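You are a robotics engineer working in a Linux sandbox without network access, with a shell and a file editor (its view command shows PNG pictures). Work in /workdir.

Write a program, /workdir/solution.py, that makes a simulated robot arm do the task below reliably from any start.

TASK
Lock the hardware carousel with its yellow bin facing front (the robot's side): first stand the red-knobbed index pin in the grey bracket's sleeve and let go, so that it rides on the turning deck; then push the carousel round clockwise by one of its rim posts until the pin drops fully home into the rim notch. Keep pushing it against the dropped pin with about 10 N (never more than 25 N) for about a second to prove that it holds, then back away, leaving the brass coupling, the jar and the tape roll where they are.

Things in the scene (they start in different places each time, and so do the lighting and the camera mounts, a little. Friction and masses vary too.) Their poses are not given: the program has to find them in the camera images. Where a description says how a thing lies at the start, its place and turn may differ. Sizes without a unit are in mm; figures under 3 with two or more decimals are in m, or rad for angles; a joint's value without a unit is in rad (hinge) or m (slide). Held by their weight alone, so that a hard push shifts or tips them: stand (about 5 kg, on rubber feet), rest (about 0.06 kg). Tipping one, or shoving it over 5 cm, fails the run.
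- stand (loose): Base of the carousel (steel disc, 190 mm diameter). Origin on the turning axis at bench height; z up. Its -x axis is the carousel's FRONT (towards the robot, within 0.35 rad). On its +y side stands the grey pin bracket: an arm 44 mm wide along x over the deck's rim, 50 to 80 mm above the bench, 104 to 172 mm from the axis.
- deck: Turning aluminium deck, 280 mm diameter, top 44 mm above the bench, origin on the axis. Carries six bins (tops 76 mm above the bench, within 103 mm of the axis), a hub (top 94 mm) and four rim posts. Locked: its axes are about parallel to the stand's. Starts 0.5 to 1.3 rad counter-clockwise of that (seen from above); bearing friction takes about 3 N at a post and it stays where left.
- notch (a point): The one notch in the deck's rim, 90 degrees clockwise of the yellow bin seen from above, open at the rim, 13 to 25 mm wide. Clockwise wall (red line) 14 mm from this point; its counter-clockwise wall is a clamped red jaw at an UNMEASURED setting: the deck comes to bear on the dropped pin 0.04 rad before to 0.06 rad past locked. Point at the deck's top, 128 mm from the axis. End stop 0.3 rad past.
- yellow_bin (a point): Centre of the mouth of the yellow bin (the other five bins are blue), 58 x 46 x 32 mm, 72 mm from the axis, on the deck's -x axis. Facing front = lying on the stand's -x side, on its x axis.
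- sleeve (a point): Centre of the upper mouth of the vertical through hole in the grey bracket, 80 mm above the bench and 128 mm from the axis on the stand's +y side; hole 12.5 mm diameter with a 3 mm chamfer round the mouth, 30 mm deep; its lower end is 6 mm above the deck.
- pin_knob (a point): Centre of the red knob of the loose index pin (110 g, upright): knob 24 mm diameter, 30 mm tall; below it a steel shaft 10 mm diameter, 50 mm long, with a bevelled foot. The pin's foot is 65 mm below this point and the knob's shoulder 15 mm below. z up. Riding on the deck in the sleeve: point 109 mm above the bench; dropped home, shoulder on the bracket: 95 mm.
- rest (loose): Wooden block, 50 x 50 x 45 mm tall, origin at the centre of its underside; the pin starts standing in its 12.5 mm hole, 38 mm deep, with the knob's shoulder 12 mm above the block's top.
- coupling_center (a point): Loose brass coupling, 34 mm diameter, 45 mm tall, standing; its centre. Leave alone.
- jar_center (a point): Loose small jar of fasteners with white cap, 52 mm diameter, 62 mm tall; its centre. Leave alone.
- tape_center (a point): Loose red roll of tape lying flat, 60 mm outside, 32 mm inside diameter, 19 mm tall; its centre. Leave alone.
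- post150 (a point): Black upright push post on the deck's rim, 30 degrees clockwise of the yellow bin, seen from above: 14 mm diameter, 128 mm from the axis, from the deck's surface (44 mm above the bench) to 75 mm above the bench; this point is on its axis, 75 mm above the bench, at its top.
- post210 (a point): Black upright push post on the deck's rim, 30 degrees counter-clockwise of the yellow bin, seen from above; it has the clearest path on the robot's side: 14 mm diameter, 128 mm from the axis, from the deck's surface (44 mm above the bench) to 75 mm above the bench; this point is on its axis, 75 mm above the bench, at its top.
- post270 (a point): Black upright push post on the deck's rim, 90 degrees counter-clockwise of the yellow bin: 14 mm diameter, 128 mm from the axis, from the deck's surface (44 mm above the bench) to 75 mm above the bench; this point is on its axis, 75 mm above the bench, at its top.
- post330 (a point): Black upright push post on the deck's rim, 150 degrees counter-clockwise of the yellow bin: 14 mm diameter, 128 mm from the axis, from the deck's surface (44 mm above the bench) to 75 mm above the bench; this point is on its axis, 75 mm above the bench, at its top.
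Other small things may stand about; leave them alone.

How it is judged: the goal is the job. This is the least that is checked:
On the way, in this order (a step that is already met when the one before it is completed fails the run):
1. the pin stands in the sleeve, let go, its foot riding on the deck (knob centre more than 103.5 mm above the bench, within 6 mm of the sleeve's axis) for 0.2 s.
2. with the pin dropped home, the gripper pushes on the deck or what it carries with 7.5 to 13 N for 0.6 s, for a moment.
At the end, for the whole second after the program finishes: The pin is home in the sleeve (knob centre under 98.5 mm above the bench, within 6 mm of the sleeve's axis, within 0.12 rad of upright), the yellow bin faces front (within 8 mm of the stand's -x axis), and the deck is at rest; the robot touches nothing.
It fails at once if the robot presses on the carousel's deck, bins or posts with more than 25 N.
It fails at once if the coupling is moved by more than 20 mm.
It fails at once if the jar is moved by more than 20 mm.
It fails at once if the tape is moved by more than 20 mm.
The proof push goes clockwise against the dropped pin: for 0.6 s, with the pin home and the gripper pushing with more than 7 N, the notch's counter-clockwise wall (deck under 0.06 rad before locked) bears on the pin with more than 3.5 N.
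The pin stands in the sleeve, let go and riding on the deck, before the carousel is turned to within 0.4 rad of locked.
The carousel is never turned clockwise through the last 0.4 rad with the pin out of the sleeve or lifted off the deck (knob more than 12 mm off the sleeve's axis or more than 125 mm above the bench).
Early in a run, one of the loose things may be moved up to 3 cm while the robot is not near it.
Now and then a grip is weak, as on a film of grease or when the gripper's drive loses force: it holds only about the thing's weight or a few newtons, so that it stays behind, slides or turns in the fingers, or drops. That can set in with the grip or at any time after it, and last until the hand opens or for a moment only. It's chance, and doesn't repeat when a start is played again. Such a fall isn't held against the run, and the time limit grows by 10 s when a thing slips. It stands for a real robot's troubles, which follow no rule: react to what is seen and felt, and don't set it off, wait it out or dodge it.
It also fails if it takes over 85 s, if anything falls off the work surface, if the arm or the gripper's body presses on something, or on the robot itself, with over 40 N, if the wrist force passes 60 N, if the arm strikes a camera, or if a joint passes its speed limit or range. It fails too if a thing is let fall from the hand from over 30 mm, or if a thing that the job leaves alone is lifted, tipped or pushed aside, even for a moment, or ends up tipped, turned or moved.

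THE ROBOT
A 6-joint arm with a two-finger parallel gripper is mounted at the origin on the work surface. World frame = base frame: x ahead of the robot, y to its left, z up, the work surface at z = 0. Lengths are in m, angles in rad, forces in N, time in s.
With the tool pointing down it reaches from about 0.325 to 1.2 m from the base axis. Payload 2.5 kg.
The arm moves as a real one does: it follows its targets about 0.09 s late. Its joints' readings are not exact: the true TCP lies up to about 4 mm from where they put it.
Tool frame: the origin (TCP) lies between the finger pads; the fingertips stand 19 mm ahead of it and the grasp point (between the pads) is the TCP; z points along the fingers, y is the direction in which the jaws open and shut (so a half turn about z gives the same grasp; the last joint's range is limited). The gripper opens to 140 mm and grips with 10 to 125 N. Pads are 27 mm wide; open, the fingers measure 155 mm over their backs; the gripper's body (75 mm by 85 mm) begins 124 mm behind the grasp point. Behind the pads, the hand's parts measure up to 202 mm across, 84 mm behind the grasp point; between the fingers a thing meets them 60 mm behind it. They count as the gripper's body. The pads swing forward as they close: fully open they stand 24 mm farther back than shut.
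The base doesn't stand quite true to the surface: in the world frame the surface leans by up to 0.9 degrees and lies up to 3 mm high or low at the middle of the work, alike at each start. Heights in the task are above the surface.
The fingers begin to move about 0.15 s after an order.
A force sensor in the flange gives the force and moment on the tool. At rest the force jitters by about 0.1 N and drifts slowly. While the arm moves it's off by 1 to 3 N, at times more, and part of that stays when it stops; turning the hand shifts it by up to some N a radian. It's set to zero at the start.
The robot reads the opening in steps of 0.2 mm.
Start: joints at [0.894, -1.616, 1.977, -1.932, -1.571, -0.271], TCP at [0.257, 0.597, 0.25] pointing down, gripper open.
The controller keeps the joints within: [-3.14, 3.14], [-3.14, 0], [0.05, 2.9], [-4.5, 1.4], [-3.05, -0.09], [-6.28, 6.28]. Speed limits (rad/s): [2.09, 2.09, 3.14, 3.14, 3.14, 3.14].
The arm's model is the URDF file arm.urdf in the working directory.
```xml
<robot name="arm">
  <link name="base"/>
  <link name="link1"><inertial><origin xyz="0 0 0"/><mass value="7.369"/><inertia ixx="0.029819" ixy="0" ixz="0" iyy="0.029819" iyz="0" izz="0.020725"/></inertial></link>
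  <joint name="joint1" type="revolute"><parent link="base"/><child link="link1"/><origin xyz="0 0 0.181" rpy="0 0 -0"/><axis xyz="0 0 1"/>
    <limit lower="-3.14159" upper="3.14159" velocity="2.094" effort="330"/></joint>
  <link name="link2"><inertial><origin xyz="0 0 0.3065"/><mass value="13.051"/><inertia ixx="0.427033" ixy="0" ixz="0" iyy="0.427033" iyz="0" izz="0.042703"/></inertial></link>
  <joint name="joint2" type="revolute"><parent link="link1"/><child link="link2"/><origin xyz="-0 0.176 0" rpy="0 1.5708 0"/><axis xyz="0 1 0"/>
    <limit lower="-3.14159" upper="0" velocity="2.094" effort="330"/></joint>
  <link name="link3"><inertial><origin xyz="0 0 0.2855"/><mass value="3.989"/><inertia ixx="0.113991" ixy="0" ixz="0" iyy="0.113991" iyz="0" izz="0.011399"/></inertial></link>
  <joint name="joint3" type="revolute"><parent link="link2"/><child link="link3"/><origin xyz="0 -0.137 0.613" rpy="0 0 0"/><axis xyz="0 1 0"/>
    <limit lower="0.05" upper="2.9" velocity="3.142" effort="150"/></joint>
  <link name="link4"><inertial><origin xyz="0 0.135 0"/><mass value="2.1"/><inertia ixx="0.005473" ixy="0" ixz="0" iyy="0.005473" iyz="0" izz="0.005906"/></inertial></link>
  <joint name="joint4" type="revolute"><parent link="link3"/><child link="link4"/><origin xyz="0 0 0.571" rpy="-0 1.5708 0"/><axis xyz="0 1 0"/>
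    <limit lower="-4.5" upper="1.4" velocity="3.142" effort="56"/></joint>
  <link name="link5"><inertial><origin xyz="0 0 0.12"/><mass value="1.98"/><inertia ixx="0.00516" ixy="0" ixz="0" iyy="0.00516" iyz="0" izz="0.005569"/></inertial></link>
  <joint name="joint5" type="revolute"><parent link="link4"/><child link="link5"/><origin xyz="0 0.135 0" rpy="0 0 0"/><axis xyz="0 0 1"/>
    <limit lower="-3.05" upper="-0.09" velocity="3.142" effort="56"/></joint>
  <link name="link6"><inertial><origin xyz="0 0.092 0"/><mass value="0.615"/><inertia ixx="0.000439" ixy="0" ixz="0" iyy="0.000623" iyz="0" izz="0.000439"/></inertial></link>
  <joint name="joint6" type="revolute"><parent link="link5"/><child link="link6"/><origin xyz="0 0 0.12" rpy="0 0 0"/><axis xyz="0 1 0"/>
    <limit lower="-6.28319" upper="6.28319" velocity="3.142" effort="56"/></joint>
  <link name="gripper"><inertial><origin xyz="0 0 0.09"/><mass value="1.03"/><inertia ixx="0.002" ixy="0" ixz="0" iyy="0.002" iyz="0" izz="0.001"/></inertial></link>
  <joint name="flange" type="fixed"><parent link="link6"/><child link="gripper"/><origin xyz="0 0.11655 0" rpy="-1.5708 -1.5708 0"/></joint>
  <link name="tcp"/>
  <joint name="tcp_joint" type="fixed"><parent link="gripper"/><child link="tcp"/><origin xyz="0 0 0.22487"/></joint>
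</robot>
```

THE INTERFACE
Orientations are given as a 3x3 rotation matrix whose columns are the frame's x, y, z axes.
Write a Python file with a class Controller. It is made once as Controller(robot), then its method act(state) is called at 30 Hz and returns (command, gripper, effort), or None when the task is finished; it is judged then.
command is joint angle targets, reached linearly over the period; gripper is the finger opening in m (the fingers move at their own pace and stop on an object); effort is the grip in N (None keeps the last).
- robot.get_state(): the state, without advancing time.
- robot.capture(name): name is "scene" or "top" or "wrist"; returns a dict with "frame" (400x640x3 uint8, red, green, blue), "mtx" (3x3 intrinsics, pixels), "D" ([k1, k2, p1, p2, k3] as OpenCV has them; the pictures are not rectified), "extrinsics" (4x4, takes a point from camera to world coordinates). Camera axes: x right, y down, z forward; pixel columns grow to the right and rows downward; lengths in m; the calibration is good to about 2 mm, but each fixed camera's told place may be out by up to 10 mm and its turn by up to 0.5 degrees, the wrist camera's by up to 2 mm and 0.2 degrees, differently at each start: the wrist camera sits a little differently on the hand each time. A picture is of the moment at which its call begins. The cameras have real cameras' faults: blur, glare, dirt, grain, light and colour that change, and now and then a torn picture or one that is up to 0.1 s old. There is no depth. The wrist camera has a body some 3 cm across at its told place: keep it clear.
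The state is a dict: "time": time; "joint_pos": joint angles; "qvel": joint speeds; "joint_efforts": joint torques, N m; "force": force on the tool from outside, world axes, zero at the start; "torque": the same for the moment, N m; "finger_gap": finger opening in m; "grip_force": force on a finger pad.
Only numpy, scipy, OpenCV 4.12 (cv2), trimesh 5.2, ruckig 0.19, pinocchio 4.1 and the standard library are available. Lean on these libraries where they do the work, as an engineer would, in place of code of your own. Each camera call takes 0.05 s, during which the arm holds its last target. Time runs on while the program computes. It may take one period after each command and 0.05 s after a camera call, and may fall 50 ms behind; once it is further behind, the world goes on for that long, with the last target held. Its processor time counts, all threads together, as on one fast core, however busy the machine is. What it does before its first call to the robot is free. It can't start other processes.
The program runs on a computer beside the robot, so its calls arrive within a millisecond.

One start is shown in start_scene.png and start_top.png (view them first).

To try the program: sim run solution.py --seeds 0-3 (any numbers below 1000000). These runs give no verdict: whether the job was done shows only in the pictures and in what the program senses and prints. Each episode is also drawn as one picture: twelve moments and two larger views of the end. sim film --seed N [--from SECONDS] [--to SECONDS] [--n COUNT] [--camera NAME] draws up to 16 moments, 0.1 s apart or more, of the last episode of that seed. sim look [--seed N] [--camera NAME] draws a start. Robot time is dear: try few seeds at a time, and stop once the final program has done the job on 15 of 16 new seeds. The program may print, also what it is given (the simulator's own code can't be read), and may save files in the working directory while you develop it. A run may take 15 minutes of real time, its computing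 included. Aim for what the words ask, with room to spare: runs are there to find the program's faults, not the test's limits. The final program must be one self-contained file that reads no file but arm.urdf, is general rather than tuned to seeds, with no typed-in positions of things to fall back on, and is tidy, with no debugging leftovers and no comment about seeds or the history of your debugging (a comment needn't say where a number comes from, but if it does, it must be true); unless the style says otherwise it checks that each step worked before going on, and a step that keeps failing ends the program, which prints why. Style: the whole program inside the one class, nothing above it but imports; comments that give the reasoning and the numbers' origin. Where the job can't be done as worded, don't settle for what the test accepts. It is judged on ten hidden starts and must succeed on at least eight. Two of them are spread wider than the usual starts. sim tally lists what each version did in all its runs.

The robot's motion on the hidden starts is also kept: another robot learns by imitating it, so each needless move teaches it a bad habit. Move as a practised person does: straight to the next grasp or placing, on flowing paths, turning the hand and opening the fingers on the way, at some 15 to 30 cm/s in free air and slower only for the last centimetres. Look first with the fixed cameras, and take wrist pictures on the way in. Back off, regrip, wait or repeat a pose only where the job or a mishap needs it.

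View /workdir/start_scene.png

View /workdir/start_top.png

```bash
cd /workdir; ls -la; sim --help; sim run --help; sim look --help; sim film --help; nproc; python -V
```

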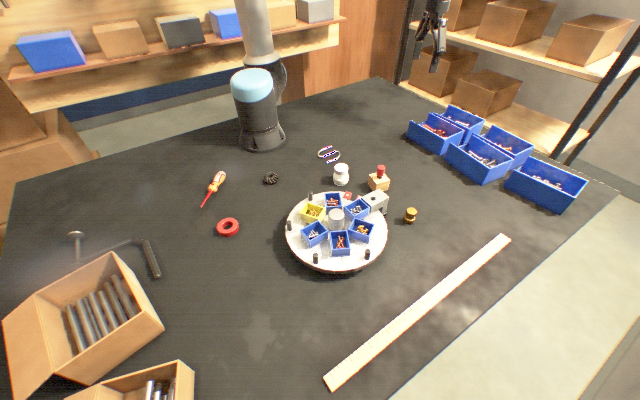

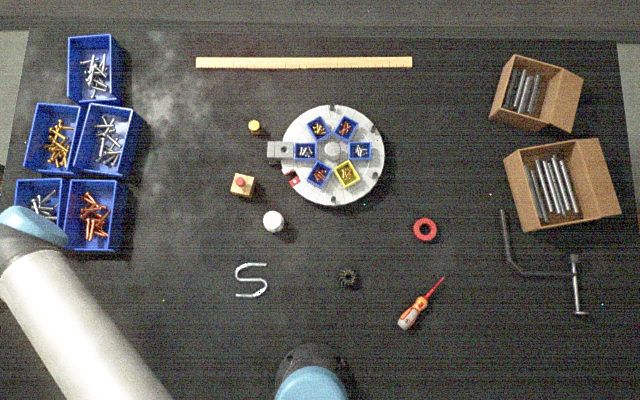

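```text
total 980
drwxr-xr-x  3 agent agent   4096 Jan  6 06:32 .
drwxr-xr-x 23 root  root    4096 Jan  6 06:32 ..
-rw-r--r--  1 agent agent   2862 Jan  1  1970 arm.urdf
drwxr-xr-x  2 agent agent   4096 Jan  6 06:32 pics
-rw-r--r--  1 agent agent 428546 Jan  1  1970 start_scene.png
-rw-r--r--  1 agent agent 553884 Jan  1  1970 start_top.png
usage: sim [-h] {run,look,film,tally} ...

positional arguments:
  {run,look,film,tally}

options:
  -h, --help            show this help message and exit
usage: sim run [-h] [--seeds SEEDS] [--film] program

positional arguments:
  program

options:
  -h, --help     show this help message and exit
  --seeds SEEDS
  --film
usage: sim look [-h] [--seed SEED] [--camera CAMERA]

options:
  -h, --help       show this help message and exit
  --seed SEED
  --camera CAMERA
usage: sim film [-h] [--seed SEED] [--from START] [--to STOP] [--n N]
                [--camera CAMERA]

options:
  -h, --help       show this help message and exit
  --seed SEED
  --from START
  --to STOP
  --n N
  --camera CAMERA
4
Python 3.13.15
```

```bash
cd /workdir; ls pics; for s in 0 1 2; do sim look --seed $s --camera top; done; sim look --seed 0 --camera wrist; sim look --seed 0; ls pics; cat arm.urdf | head -5; sim tally
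```

```text
picture: /workdir/pics/look_1.png
picture: /workdir/pics/look_2.png
picture: /workdir/pics/look_3.png
picture: /workdir/pics/look_4.png
picture: /workdir/pics/look_5.png
look_1.png
look_2.png
look_3.png
look_4.png
look_5.png
<robot name="arm">
  <link name="base"/>
  <link name="link1"><inertial><origin xyz="0 0 0"/><mass value="7.369"/><inertia ixx="0.029819" ixy="0" ixz="0" iyy="0.029819" iyz="0" izz="0.020725"/></inertial></link>
  <joint name="joint1" type="revolute"><parent link="base"/><child link="link1"/><origin xyz="0 0 0.181" rpy="0 0 -0"/><axis xyz="0 0 1"/>
    <limit lower="-3.14159" upper="3.14159" velocity="2.094" effort="330"/></joint>
no runs yet
```

```bash
cd /workdir; mkdir -p data; cat > cap.py <<'E'
import numpy as np, pickle, time, os
class Controller:
    def __init__(s, robot):
        s.r=robot
        d={n:[robot.capture(n) for _ in range(2)] for n in ('top','scene','wrist')}
        d['state']=robot.get_state()
        k=len(os.listdir('data'))
        pickle.dump(d,open(f'data/start_{int(time.time()*1000)}.pkl','wb'))
        np.set_printoptions(precision=4,suppress=True)
        for n in ('top','scene','wrist'):
            c=d[n][0]; print(n,c['mtx'],c['D'],c['extrinsics'],sep='\n')
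        print(d['state'])
    def act(s,state): return None
E
sim run cap.py --seeds 0-1; ls data; python -c "
import cv2,numpy as np
im=[cv2.imread(f'pics/look_{i}.png') for i in range(1,6)];print([i.shape for i in im])
cv2.imwrite('m.png',np.vstack([np.hstack(im[:2]),np.hstack(im[2:4])]))"
```

View /workdir/m.png

```text
seed 0: ran (1.6 s)
  peaks (forces smoothed over 0.04 s; joint_speed as a share of its limit): {'wrist_N': 0.04, 'joint_speed': 0.0}
  printed:
    top
    [[474.3   0.  326.2]
     [  0.  474.3 172.1]
     [  0.    0.    1. ]]
    [ 0.16 -0.22  0.    0.    0.  ]
    [[-0.0264 -0.9786  0.2042  0.2654]
     [-0.9997  0.0257 -0.0059 -0.0177]
     [ 0.0005 -0.2043 -0.9789  1.2648]
     [ 0.      0.      0.      1.    ]]
    scene
    [[276.8148   0.     319.5   ]
     [  0.     276.8148 199.5   ]
     [  0.       0.       1.    ]]
    [ 0.001  -0.0002  0.      0.      0.    ]
    [[ 0.5627  0.5684 -0.6002  0.989 ]
     [ 0.8266 -0.3929  0.403  -0.3402]
     [-0.0068 -0.7229 -0.6909  0.6414]
     [ 0.      0.      0.      1.    ]]
    wrist
    [[360.075    0.     321.9917]
     [  0.     359.6833 198.925 ]
     [  0.       0.       1.    ]]
    [-0.055   0.063  -0.001   0.0001 -0.0207]
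    [[ 0.919  -0.3847 -0.0861  0.2837]
     [-0.3942 -0.8964 -0.2028  0.6656]
     [ 0.0008  0.2203 -0.9754  0.4543]
     [ 0.      0.      0.      1.    ]]
    {'time': 0.3, 'joint_pos': array([ 0.894 , -1.6163,  1.9774, -1.9319, -1.5708, -0.271 ]), 'qvel': array([-0.0021,  0.0002,  0.0026,  0.0011, -0.0008, -0.0033]), 'joint_efforts': array([ -0.8246, -39.4958, -44.8649,  -4.2316,  -0.0062,  -0.0039]), 'force': array([-0.0929, -0.0107, -0.0638]), 'torque': array([0.0088, 0.0001, 0.0014]), 'grip_force': 0.0, 'finger_gap': 0.14007}
seed 1: ran (1.6 s)
  peaks (forces smoothed over 0.04 s; joint_speed as a share of its limit): {'wrist_N': 0.04, 'joint_speed': 0.0}
  printed:
    top
    [[474.3   0.  326.2]
     [  0.  474.3 172.1]
     [  0.    0.    1. ]]
    [ 0.16 -0.22  0.    0.    0.  ]
    [[-0.0379 -0.9766  0.2117  0.2433]
     [-0.9992  0.039   0.0009 -0.0056]
     [-0.0091 -0.2115 -0.9773  1.283 ]
     [ 0.      0.      0.      1.    ]]
    scene
    [[276.8148   0.     319.5   ]
     [  0.     276.8148 199.5   ]
     [  0.       0.       1.    ]]
    [ 0.001  -0.0002  0.      0.      0.    ]
    [[ 0.5903  0.5308 -0.6081  0.9928]
     [ 0.8072 -0.3898  0.4433 -0.3606]
     [-0.0017 -0.7526 -0.6585  0.5992]
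     [ 0.      0.      0.      1.    ]]
    wrist
    [[360.075    0.     321.9917]
     [  0.     359.6833 198.925 ]
     [  0.       0.       1.    ]]
    [-0.055   0.063  -0.001   0.0001 -0.0207]
    [[ 0.919  -0.3847 -0.0861  0.2837]
     [-0.3942 -0.8964 -0.2028  0.6656]
     [ 0.0008  0.2203 -0.9754  0.4543]
     [ 0.      0.      0.      1.    ]]
    {'time': 0.3, 'joint_pos': array([ 0.894 , -1.6163,  1.9774, -1.9319, -1.5708, -0.271 ]), 'qvel': array([-0.0015,  0.0018,  0.0001, -0.0005,  0.0004,  0.0012]), 'joint_efforts': array([ -0.8317, -39.4808, -44.8455,  -4.2934,  -0.0412,  -0.0122]), 'force': array([-0.1331, -0.1009,  0.0009]), 'torque': array([-0.0226,  0.0029, -0.0086]), 'grip_force': 0.0, 'finger_gap': 0.14007}
2 run
start_1799217178313.pkl
start_1799217178411.pkl
[(400, 640, 3), (400, 640, 3), (400, 640, 3), (400, 640, 3), (400, 640, 3)]
```

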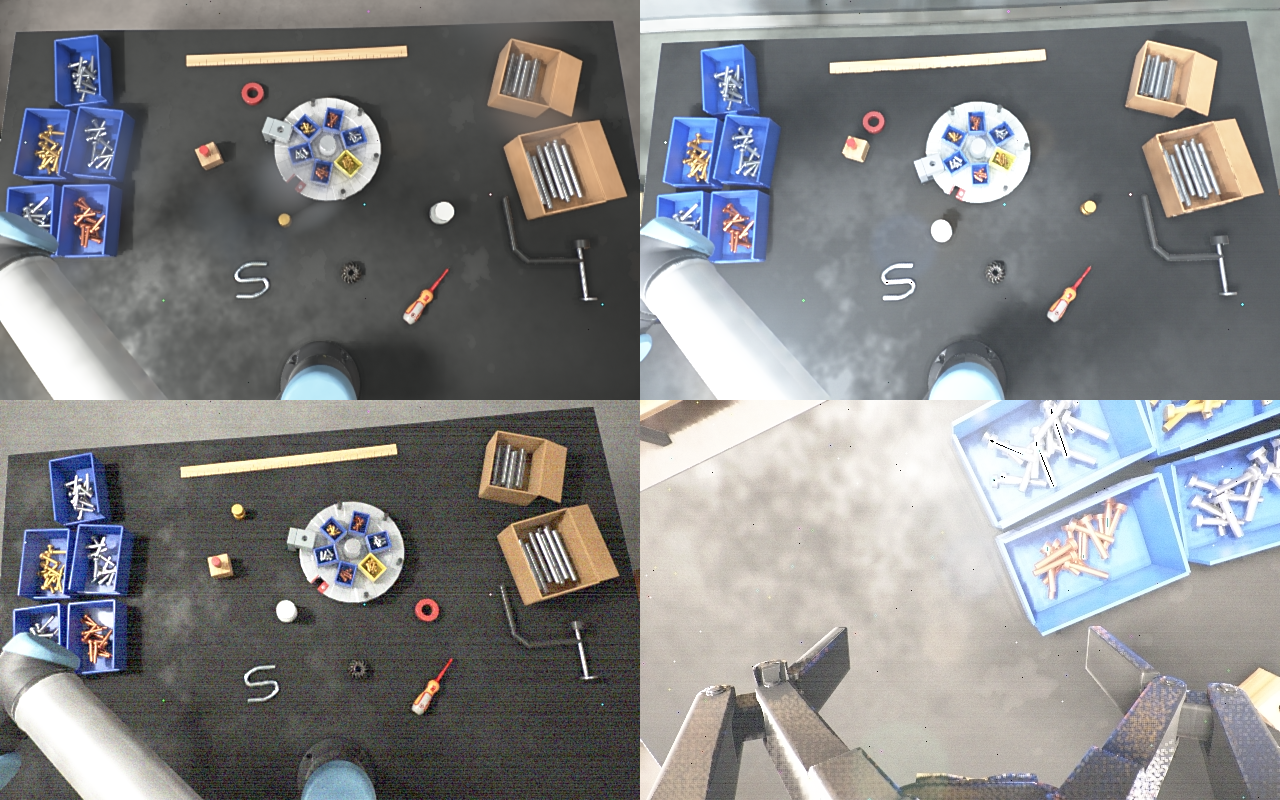

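```bash
cd /workdir; sed -i '/print(/d;/for n in (.top.,.scene.,.wrist.):$/d' cap.py; sim run cap.py --seeds 2-13 | grep -c ran; cat > v.py <<'E'
import pickle,glob,cv2,numpy as np
fs=sorted(glob.glob('data/start_*.pkl'))
def crop(c,p,w,h,s):
    T=np.linalg.inv(c['extrinsics']);u=cv2.projectPoints(np.array([p],float),cv2.Rodrigues(T[:3,:3])[0],T[:3,3],c['mtx'],np.array(c['D'],float))[0].ravel()
    return cv2.resize(cv2.getRectSubPix(c['frame'],(w,h),tuple(map(float,u.round()))),None,fx=s,fy=s,interpolation=cv2.INTER_CUBIC)[...,::-1]
for n in('top','scene'):
    ims=[crop(pickle.load(open(f,'rb'))[n][0],(0.57,0.1,0.04),240,160,2) for f in fs]
    ims+=[ims[0]*0]*2
    cv2.imwrite(n+'.png',np.vstack([np.hstack(ims[i:i+4]) for i in range(0,16,4)]))
E
python v.py
```

View /workdir/top.png

View /workdir/scene.png

```text
12
```

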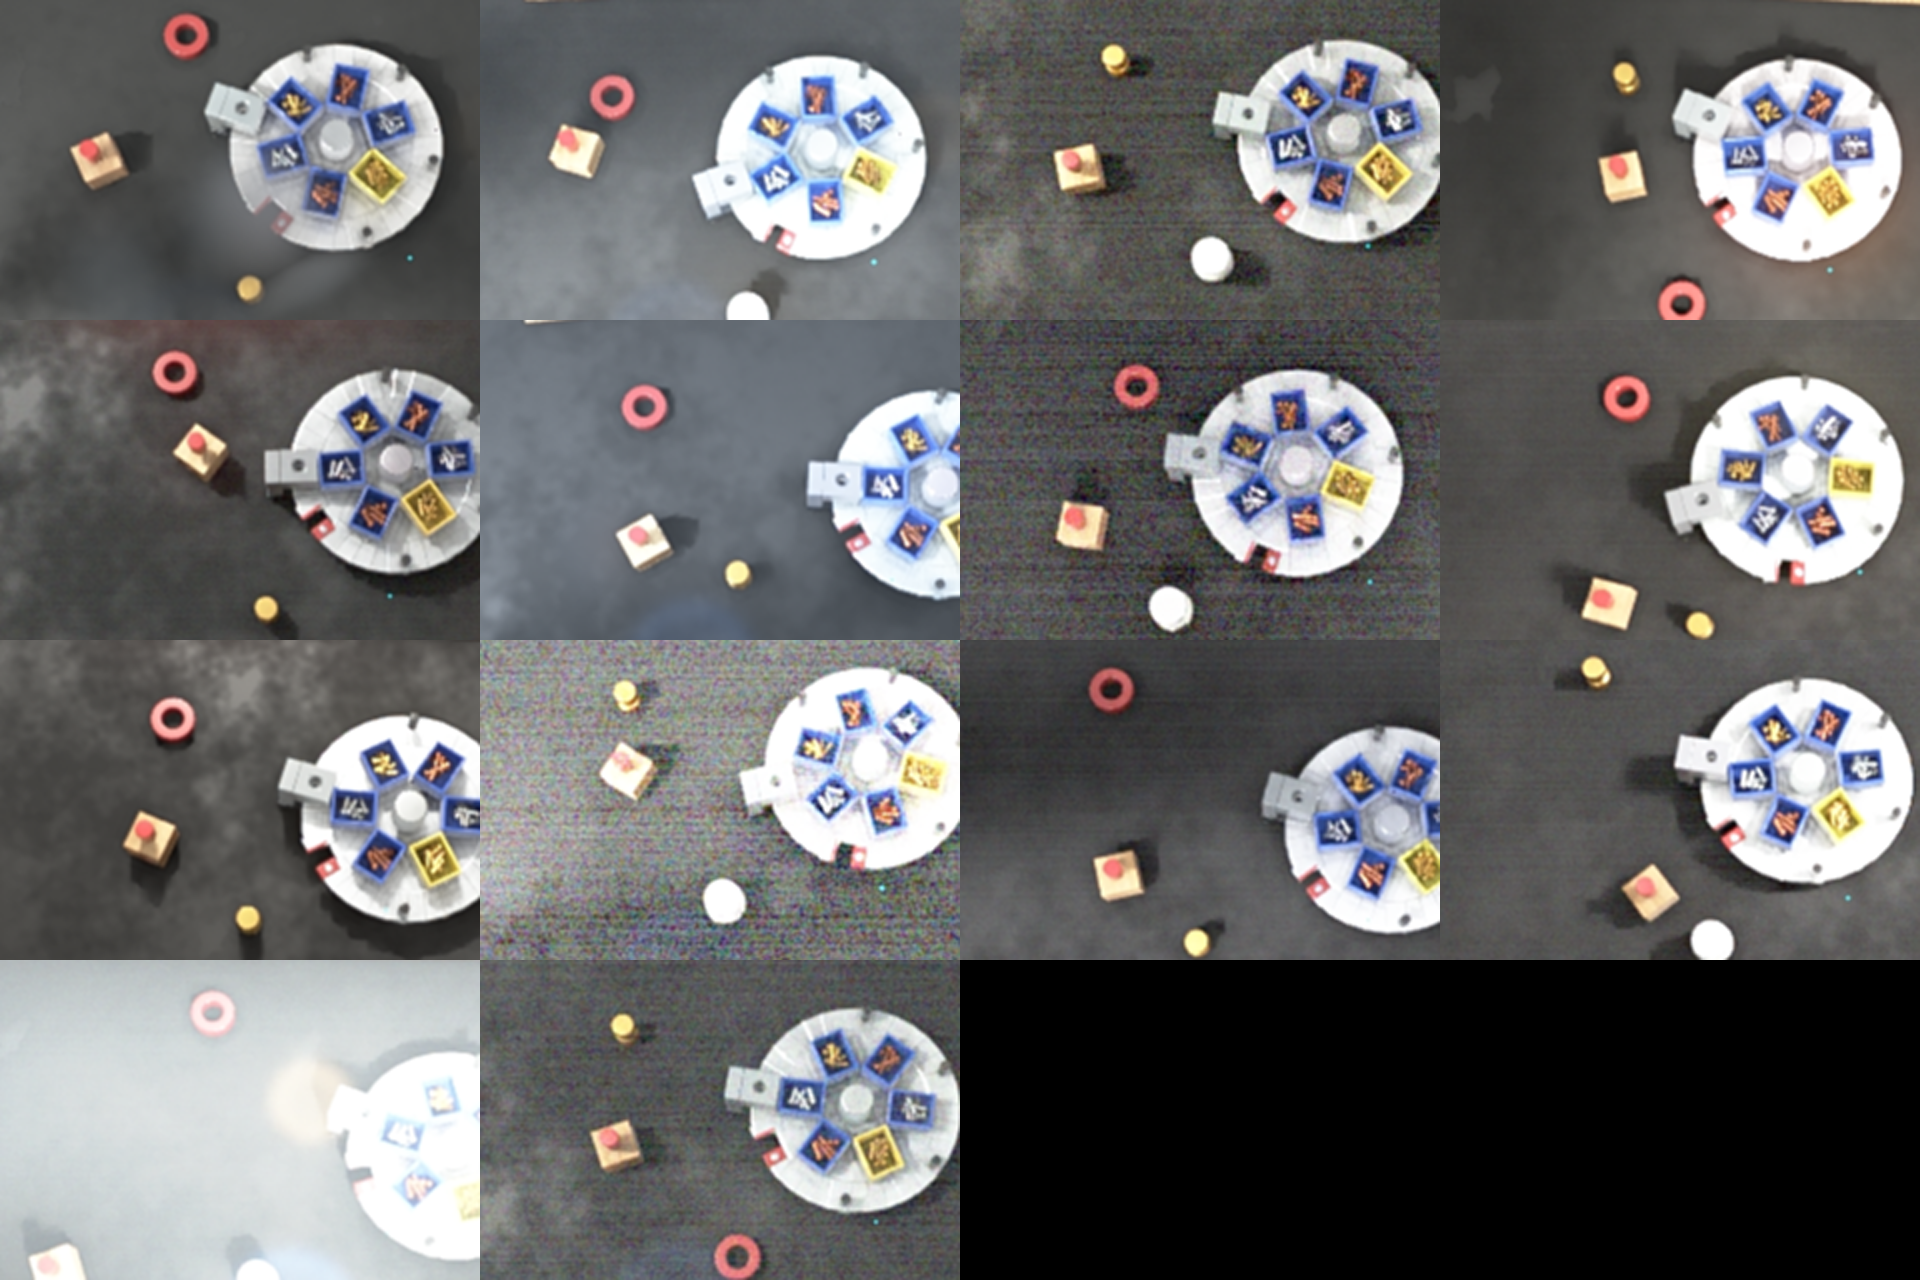

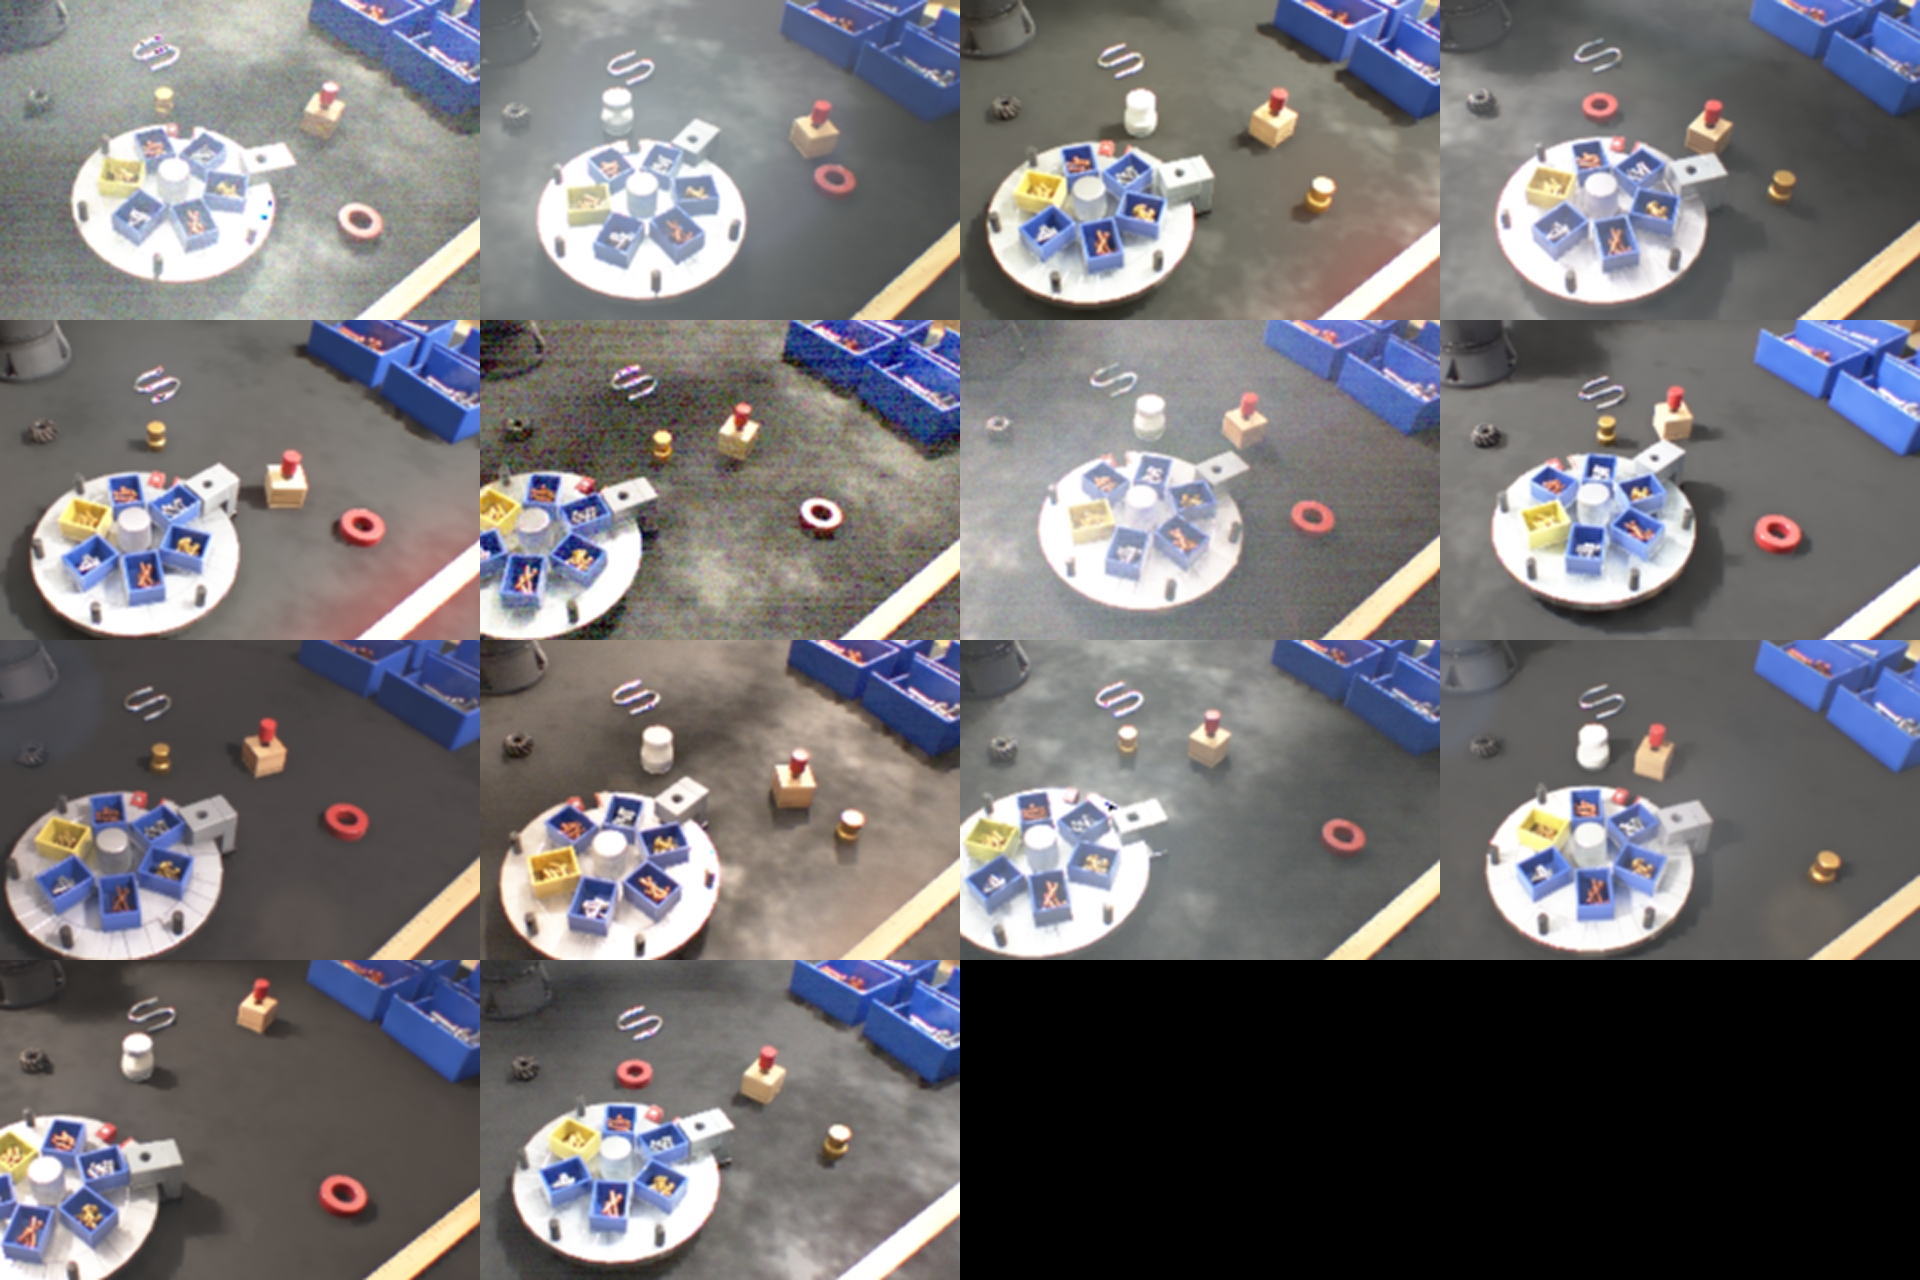

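```bash
cd /workdir; cat > explore.py <<'E'
import numpy as np, cv2, pickle, time
import pinocchio as pin
from ruckig import Ruckig, InputParameter, OutputParameter, Synchronization
from scipy.spatial.transform import Rotation as Rot
class Controller:
    def __init__(s, robot):
        s.m=pin.buildModelFromUrdf('arm.urdf'); s.d=s.m.createData(); s.f=s.m.getFrameId('tcp')
        s.r=robot
        if robot is None: return
        s.st=robot.get_state(); s.q=s.st['joint_pos'].copy(); s.grip=.14; s.eff=40
        s.g=s.script(); s.log=[]; s.pics=[]
    def proj(s,c,P):
        T=c['extrinsics']; p=(P-T[:3,3])@T[:3,:3]; x=p[...,0]/p[...,2]; y=p[...,1]/p[...,2]
        k1,k2,p1,p2,k3=c['D']; r=np.minimum(x*x+y*y,1.2); k=1+r*(k1+r*(k2+r*k3)); K=c['mtx']
        return np.stack([K[0,0]*(x*k+2*p1*x*y+p2*(r+2*x*x))+K[0,2],K[1,1]*(y*k+p1*(r+2*y*y)+2*p2*x*y)+K[1,2]],-1)
    def ortho(s,c,z,res=.003):
        X,Y=np.meshgrid(np.arange(.25,.9,res),np.arange(-.4,.5,res),indexing='ij')
        u=s.proj(c,np.stack([X,Y,X*0+z],-1)).astype(np.float32)
        return cv2.remap(c['frame'].astype(np.float32),u,None,cv2.INTER_LINEAR),X,Y
    def coarse(s,c):
        im,X,Y=s.ortho(c,.044); g=cv2.GaussianBlur(im.mean(2),(0,0),1)
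        gx=cv2.Sobel(g,-1,0,1);gy=cv2.Sobel(g,-1,1,0);n=np.hypot(gx,gy)+30
        a=np.arange(-50,51)*.003;A,B=np.meshgrid(a,a,indexing='ij');R=np.hypot(A,B)+1e-9;w=np.exp(-((R-.14)/.003)**2)
        sc=-cv2.filter2D(gx/n,-1,w*A/R)-cv2.filter2D(gy/n,-1,w*B/R);i=np.unravel_index(sc.argmax(),sc.shape);C=np.array([X[i],Y[i]])
        im,X,Y=s.ortho(c,.08);r,g,b=np.moveaxis(im,2,0);red=np.minimum(r-g,r-2*g+b)
        sc=cv2.GaussianBlur(red,(0,0),2)-cv2.GaussianBlur(red,(0,0),5);sc*=np.maximum(0,cv2.GaussianBlur(g-b,(0,0),5));sc[(np.hypot(X-C[0],Y-C[1])<.16)|(Y<0)]=0
        i=np.unravel_index(sc.argmax(),sc.shape);P=np.array([X[i],Y[i]])
        an=np.arange(-.5,.5,.01)+np.pi/2
        def br(a,rad):
            p=np.array([[C[0]+r*np.cos(a)-t*np.sin(a),C[1]+r*np.sin(a)+t*np.cos(a)] for r in rad for t in np.linspace(-.022,.022,12)])
            return g[((p[:,0]-.25)/.003).round().astype(int),((p[:,1]+.4)/.003).round().astype(int)].mean()
        yaw=an[np.argmax([br(a,(.155,.16,.165)) for a in an])]
        an=np.arange(0,2,.02)+np.pi; g=g-b
        th=an[np.argmax([br(a,(.05,.06,.07,.08,.09,.1)) for a in an])]-np.pi
        return C,P,yaw-np.pi/2,th
    def R(s,yaw,tilt=0): return Rot.from_euler('ZY',[yaw,tilt]).as_matrix()@np.diag([-1,1,-1.])
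    def fk(s,q):
        pin.framesForwardKinematics(s.m,s.d,q); return s.d.oMf[s.f].copy()
    def ik(s,p):
        T=pin.SE3(s.R(p[3]),np.array(p[:3]));q=s.q.copy()
        for _ in range(5):
            e=pin.log6(s.fk(q).inverse()*T).vector;q+=np.linalg.solve(pin.computeFrameJacobian(s.m,s.d,q,s.f),e)
        return q
    def go(s,p,T):
        p0=s.p.copy();n=int(T*30)
        for i in range(1,n+1):
            u=i/n;s.p=p0+(np.array(p)-p0)*(10*u**3-15*u**4+6*u**5);s.q=s.ik(s.p);yield
    def snap(s,tag,names=('wrist',)):
        for _ in range(6): yield
        for n in names: s.pics.append((tag,n,s.r.capture(n),s.r.get_state()))
    def script(s):
        T=s.fk(s.q);c=s.r.capture('wrist');print(T,np.linalg.inv(T.homogeneous)@c['extrinsics'])
        s.p=np.r_[T.translation,np.arctan2(-T.rotation[1,0],-T.rotation[0,0])]
        C,P,yaw,th=s.coarse(s.r.capture('top'));print(C,P,yaw,th,s.p)
        off=c['extrinsics'][:2,3]-s.p[:2]; flip=0 if off@[np.cos(s.p[3]),np.sin(s.p[3])]>0 else -np.pi
        if s.p[3]>0 and flip: flip=np.pi
        h=np.radians(70)+flip; print(flip)
        s.grip=.06
        yield from s.go([*P,.19,h],2); yield from s.snap('pin19')
        yield from s.go([*P,.135,h],.7); yield from s.snap('pin13')
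        S=C+.128*np.array([-np.sin(yaw),np.cos(yaw)])
        yield from s.go([*S,.17,h],1.5); yield from s.snap('sl17')
        a=th+np.radians(210)+.2;Q=C+.128*np.array([np.cos(a),np.sin(a)]);s.grip=0
        yield from s.go([*Q,.15,a-np.pi+flip],1.8); yield from s.snap('post')
        a=yaw+np.radians(215);Q=C+.128*np.array([np.cos(a),np.sin(a)])
        yield from s.go([*Q,.12,a-np.pi+flip],1.5); yield from s.snap('end',('wrist','top','scene'))
        pickle.dump((s.pics,s.log),open(f'data/exp_{int(time.time()*1000)}.pkl','wb'))
    def act(s,st):
        s.st=st
        try: next(s.g)
        except StopIteration: return None
        s.log.append((st,s.q.copy(),s.p.copy()))
        return s.q,s.grip,s.eff
E
python - <<'E'
import pickle,glob,numpy as np
from explore import Controller
c=Controller(None);np.set_printoptions(precision=3,suppress=True)
for f in sorted(glob.glob('data/start*')):
    d=pickle.load(open(f,'rb'));print(c.coarse(d['top'][0]),c.coarse(d['scene'][0]))
print(c.fk(d['state']['joint_pos']))
E
```

```text
(array([ 0.586, -0.031]), array([0.577, 0.284]), np.float64(-0.32999999999999985), np.float64(0.7800000000000002)) (array([ 0.568, -0.025]), array([0.574, 0.272]), np.float64(-0.3599999999999999), np.float64(0.8600000000000003))
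(array([ 0.568, -0.037]), array([0.592, 0.29 ]), np.float64(0.3100000000000007), np.float64(1.08)) (array([ 0.583, -0.055]), array([0.898, 0.032]), np.float64(0.3100000000000007), np.float64(1.2400000000000002))
(array([ 0.577, -0.097]), array([0.571, 0.26 ]), np.float64(-0.2899999999999998), np.float64(0.7199999999999998)) (array([ 0.565, -0.091]), array([0.577, 0.239]), np.float64(-0.2999999999999998), np.float64(0.8200000000000003))
(array([ 0.586, -0.058]), array([0.544, 0.176]), np.float64(-0.2899999999999998), np.float64(0.6600000000000001)) (array([ 0.583, -0.052]), array([0.559, 0.164]), np.float64(-0.30999999999999983), np.float64(0.7999999999999998))
(array([ 0.586, -0.109]), array([0.607, 0.155]), np.float64(0.04000000000000048), np.float64(0.6000000000000001)) (array([ 0.586, -0.1  ]), array([0.625, 0.137]), np.float64(0.04000000000000048), np.float64(0.7199999999999998))
(array([ 0.523, -0.184]), array([0.496, 0.203]), np.float64(-0.1599999999999997), np.float64(0.3999999999999999)) (array([ 0.523, -0.187]), array([0.508, 0.194]), np.float64(-0.1699999999999997), np.float64(0.43999999999999995))
(array([ 0.586, -0.031]), array([0.505, 0.251]), np.float64(-0.06999999999999962), np.float64(1.1600000000000001)) (array([ 0.586, -0.022]), array([0.898, 0.005]), np.float64(-0.09999999999999964), np.float64(1.3399999999999999))
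(array([ 0.556, -0.055]), array([0.415, 0.203]), np.float64(0.21000000000000063), np.float64(1.3600000000000003)) (array([ 0.565, -0.052]), array([0.454, 0.179]), np.float64(0.1900000000000006), np.float64(1.5600000000000005))
(array([ 0.568, -0.124]), array([0.505, 0.212]), np.float64(-0.17999999999999972), np.float64(0.52)) (array([ 0.559, -0.118]), array([0.523, 0.2  ]), np.float64(-0.23999999999999977), np.float64(0.6200000000000001))
(array([ 0.607, -0.103]), array([0.616, 0.218]), np.float64(0.1900000000000006), np.float64(1.2400000000000002)) (array([ 0.589, -0.1  ]), array([0.616, 0.203]), np.float64(0.1900000000000006), np.float64(1.3600000000000003))
(array([ 0.535, -0.157]), array([0.466, 0.203]), np.float64(-0.24999999999999978), np.float64(0.6400000000000001)) (array([ 0.538, -0.148]), array([0.898, 0.011]), np.float64(-0.24999999999999978), np.float64(0.7199999999999998))
(array([ 0.586, -0.07 ]), array([0.448, 0.146]), np.float64(-0.23999999999999977), np.float64(0.52)) (array([ 0.592, -0.079]), array([0.481, 0.116]), np.float64(-0.24999999999999978), np.float64(0.6400000000000001))
(array([ 0.538, -0.19 ]), array([0.355, 0.326]), np.float64(-0.30999999999999983), np.float64(0.28000000000000025)) (array([ 0.541, -0.196]), array([0.382, 0.293]), np.float64(-0.3599999999999999), np.float64(0.33999999999999986))
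(array([ 0.583, -0.082]), array([0.538, 0.239]), np.float64(-0.17999999999999972), np.float64(0.3999999999999999)) (array([ 0.571, -0.085]), array([0.547, 0.209]), np.float64(-0.17999999999999972), np.float64(0.48))
  R =
    0.394744     0.918791   3.4489e-07
    0.918791    -0.394744 -1.16909e-05
-1.06054e-05  4.93182e-06           -1
  p = 0.256597 0.597221 0.250205
```

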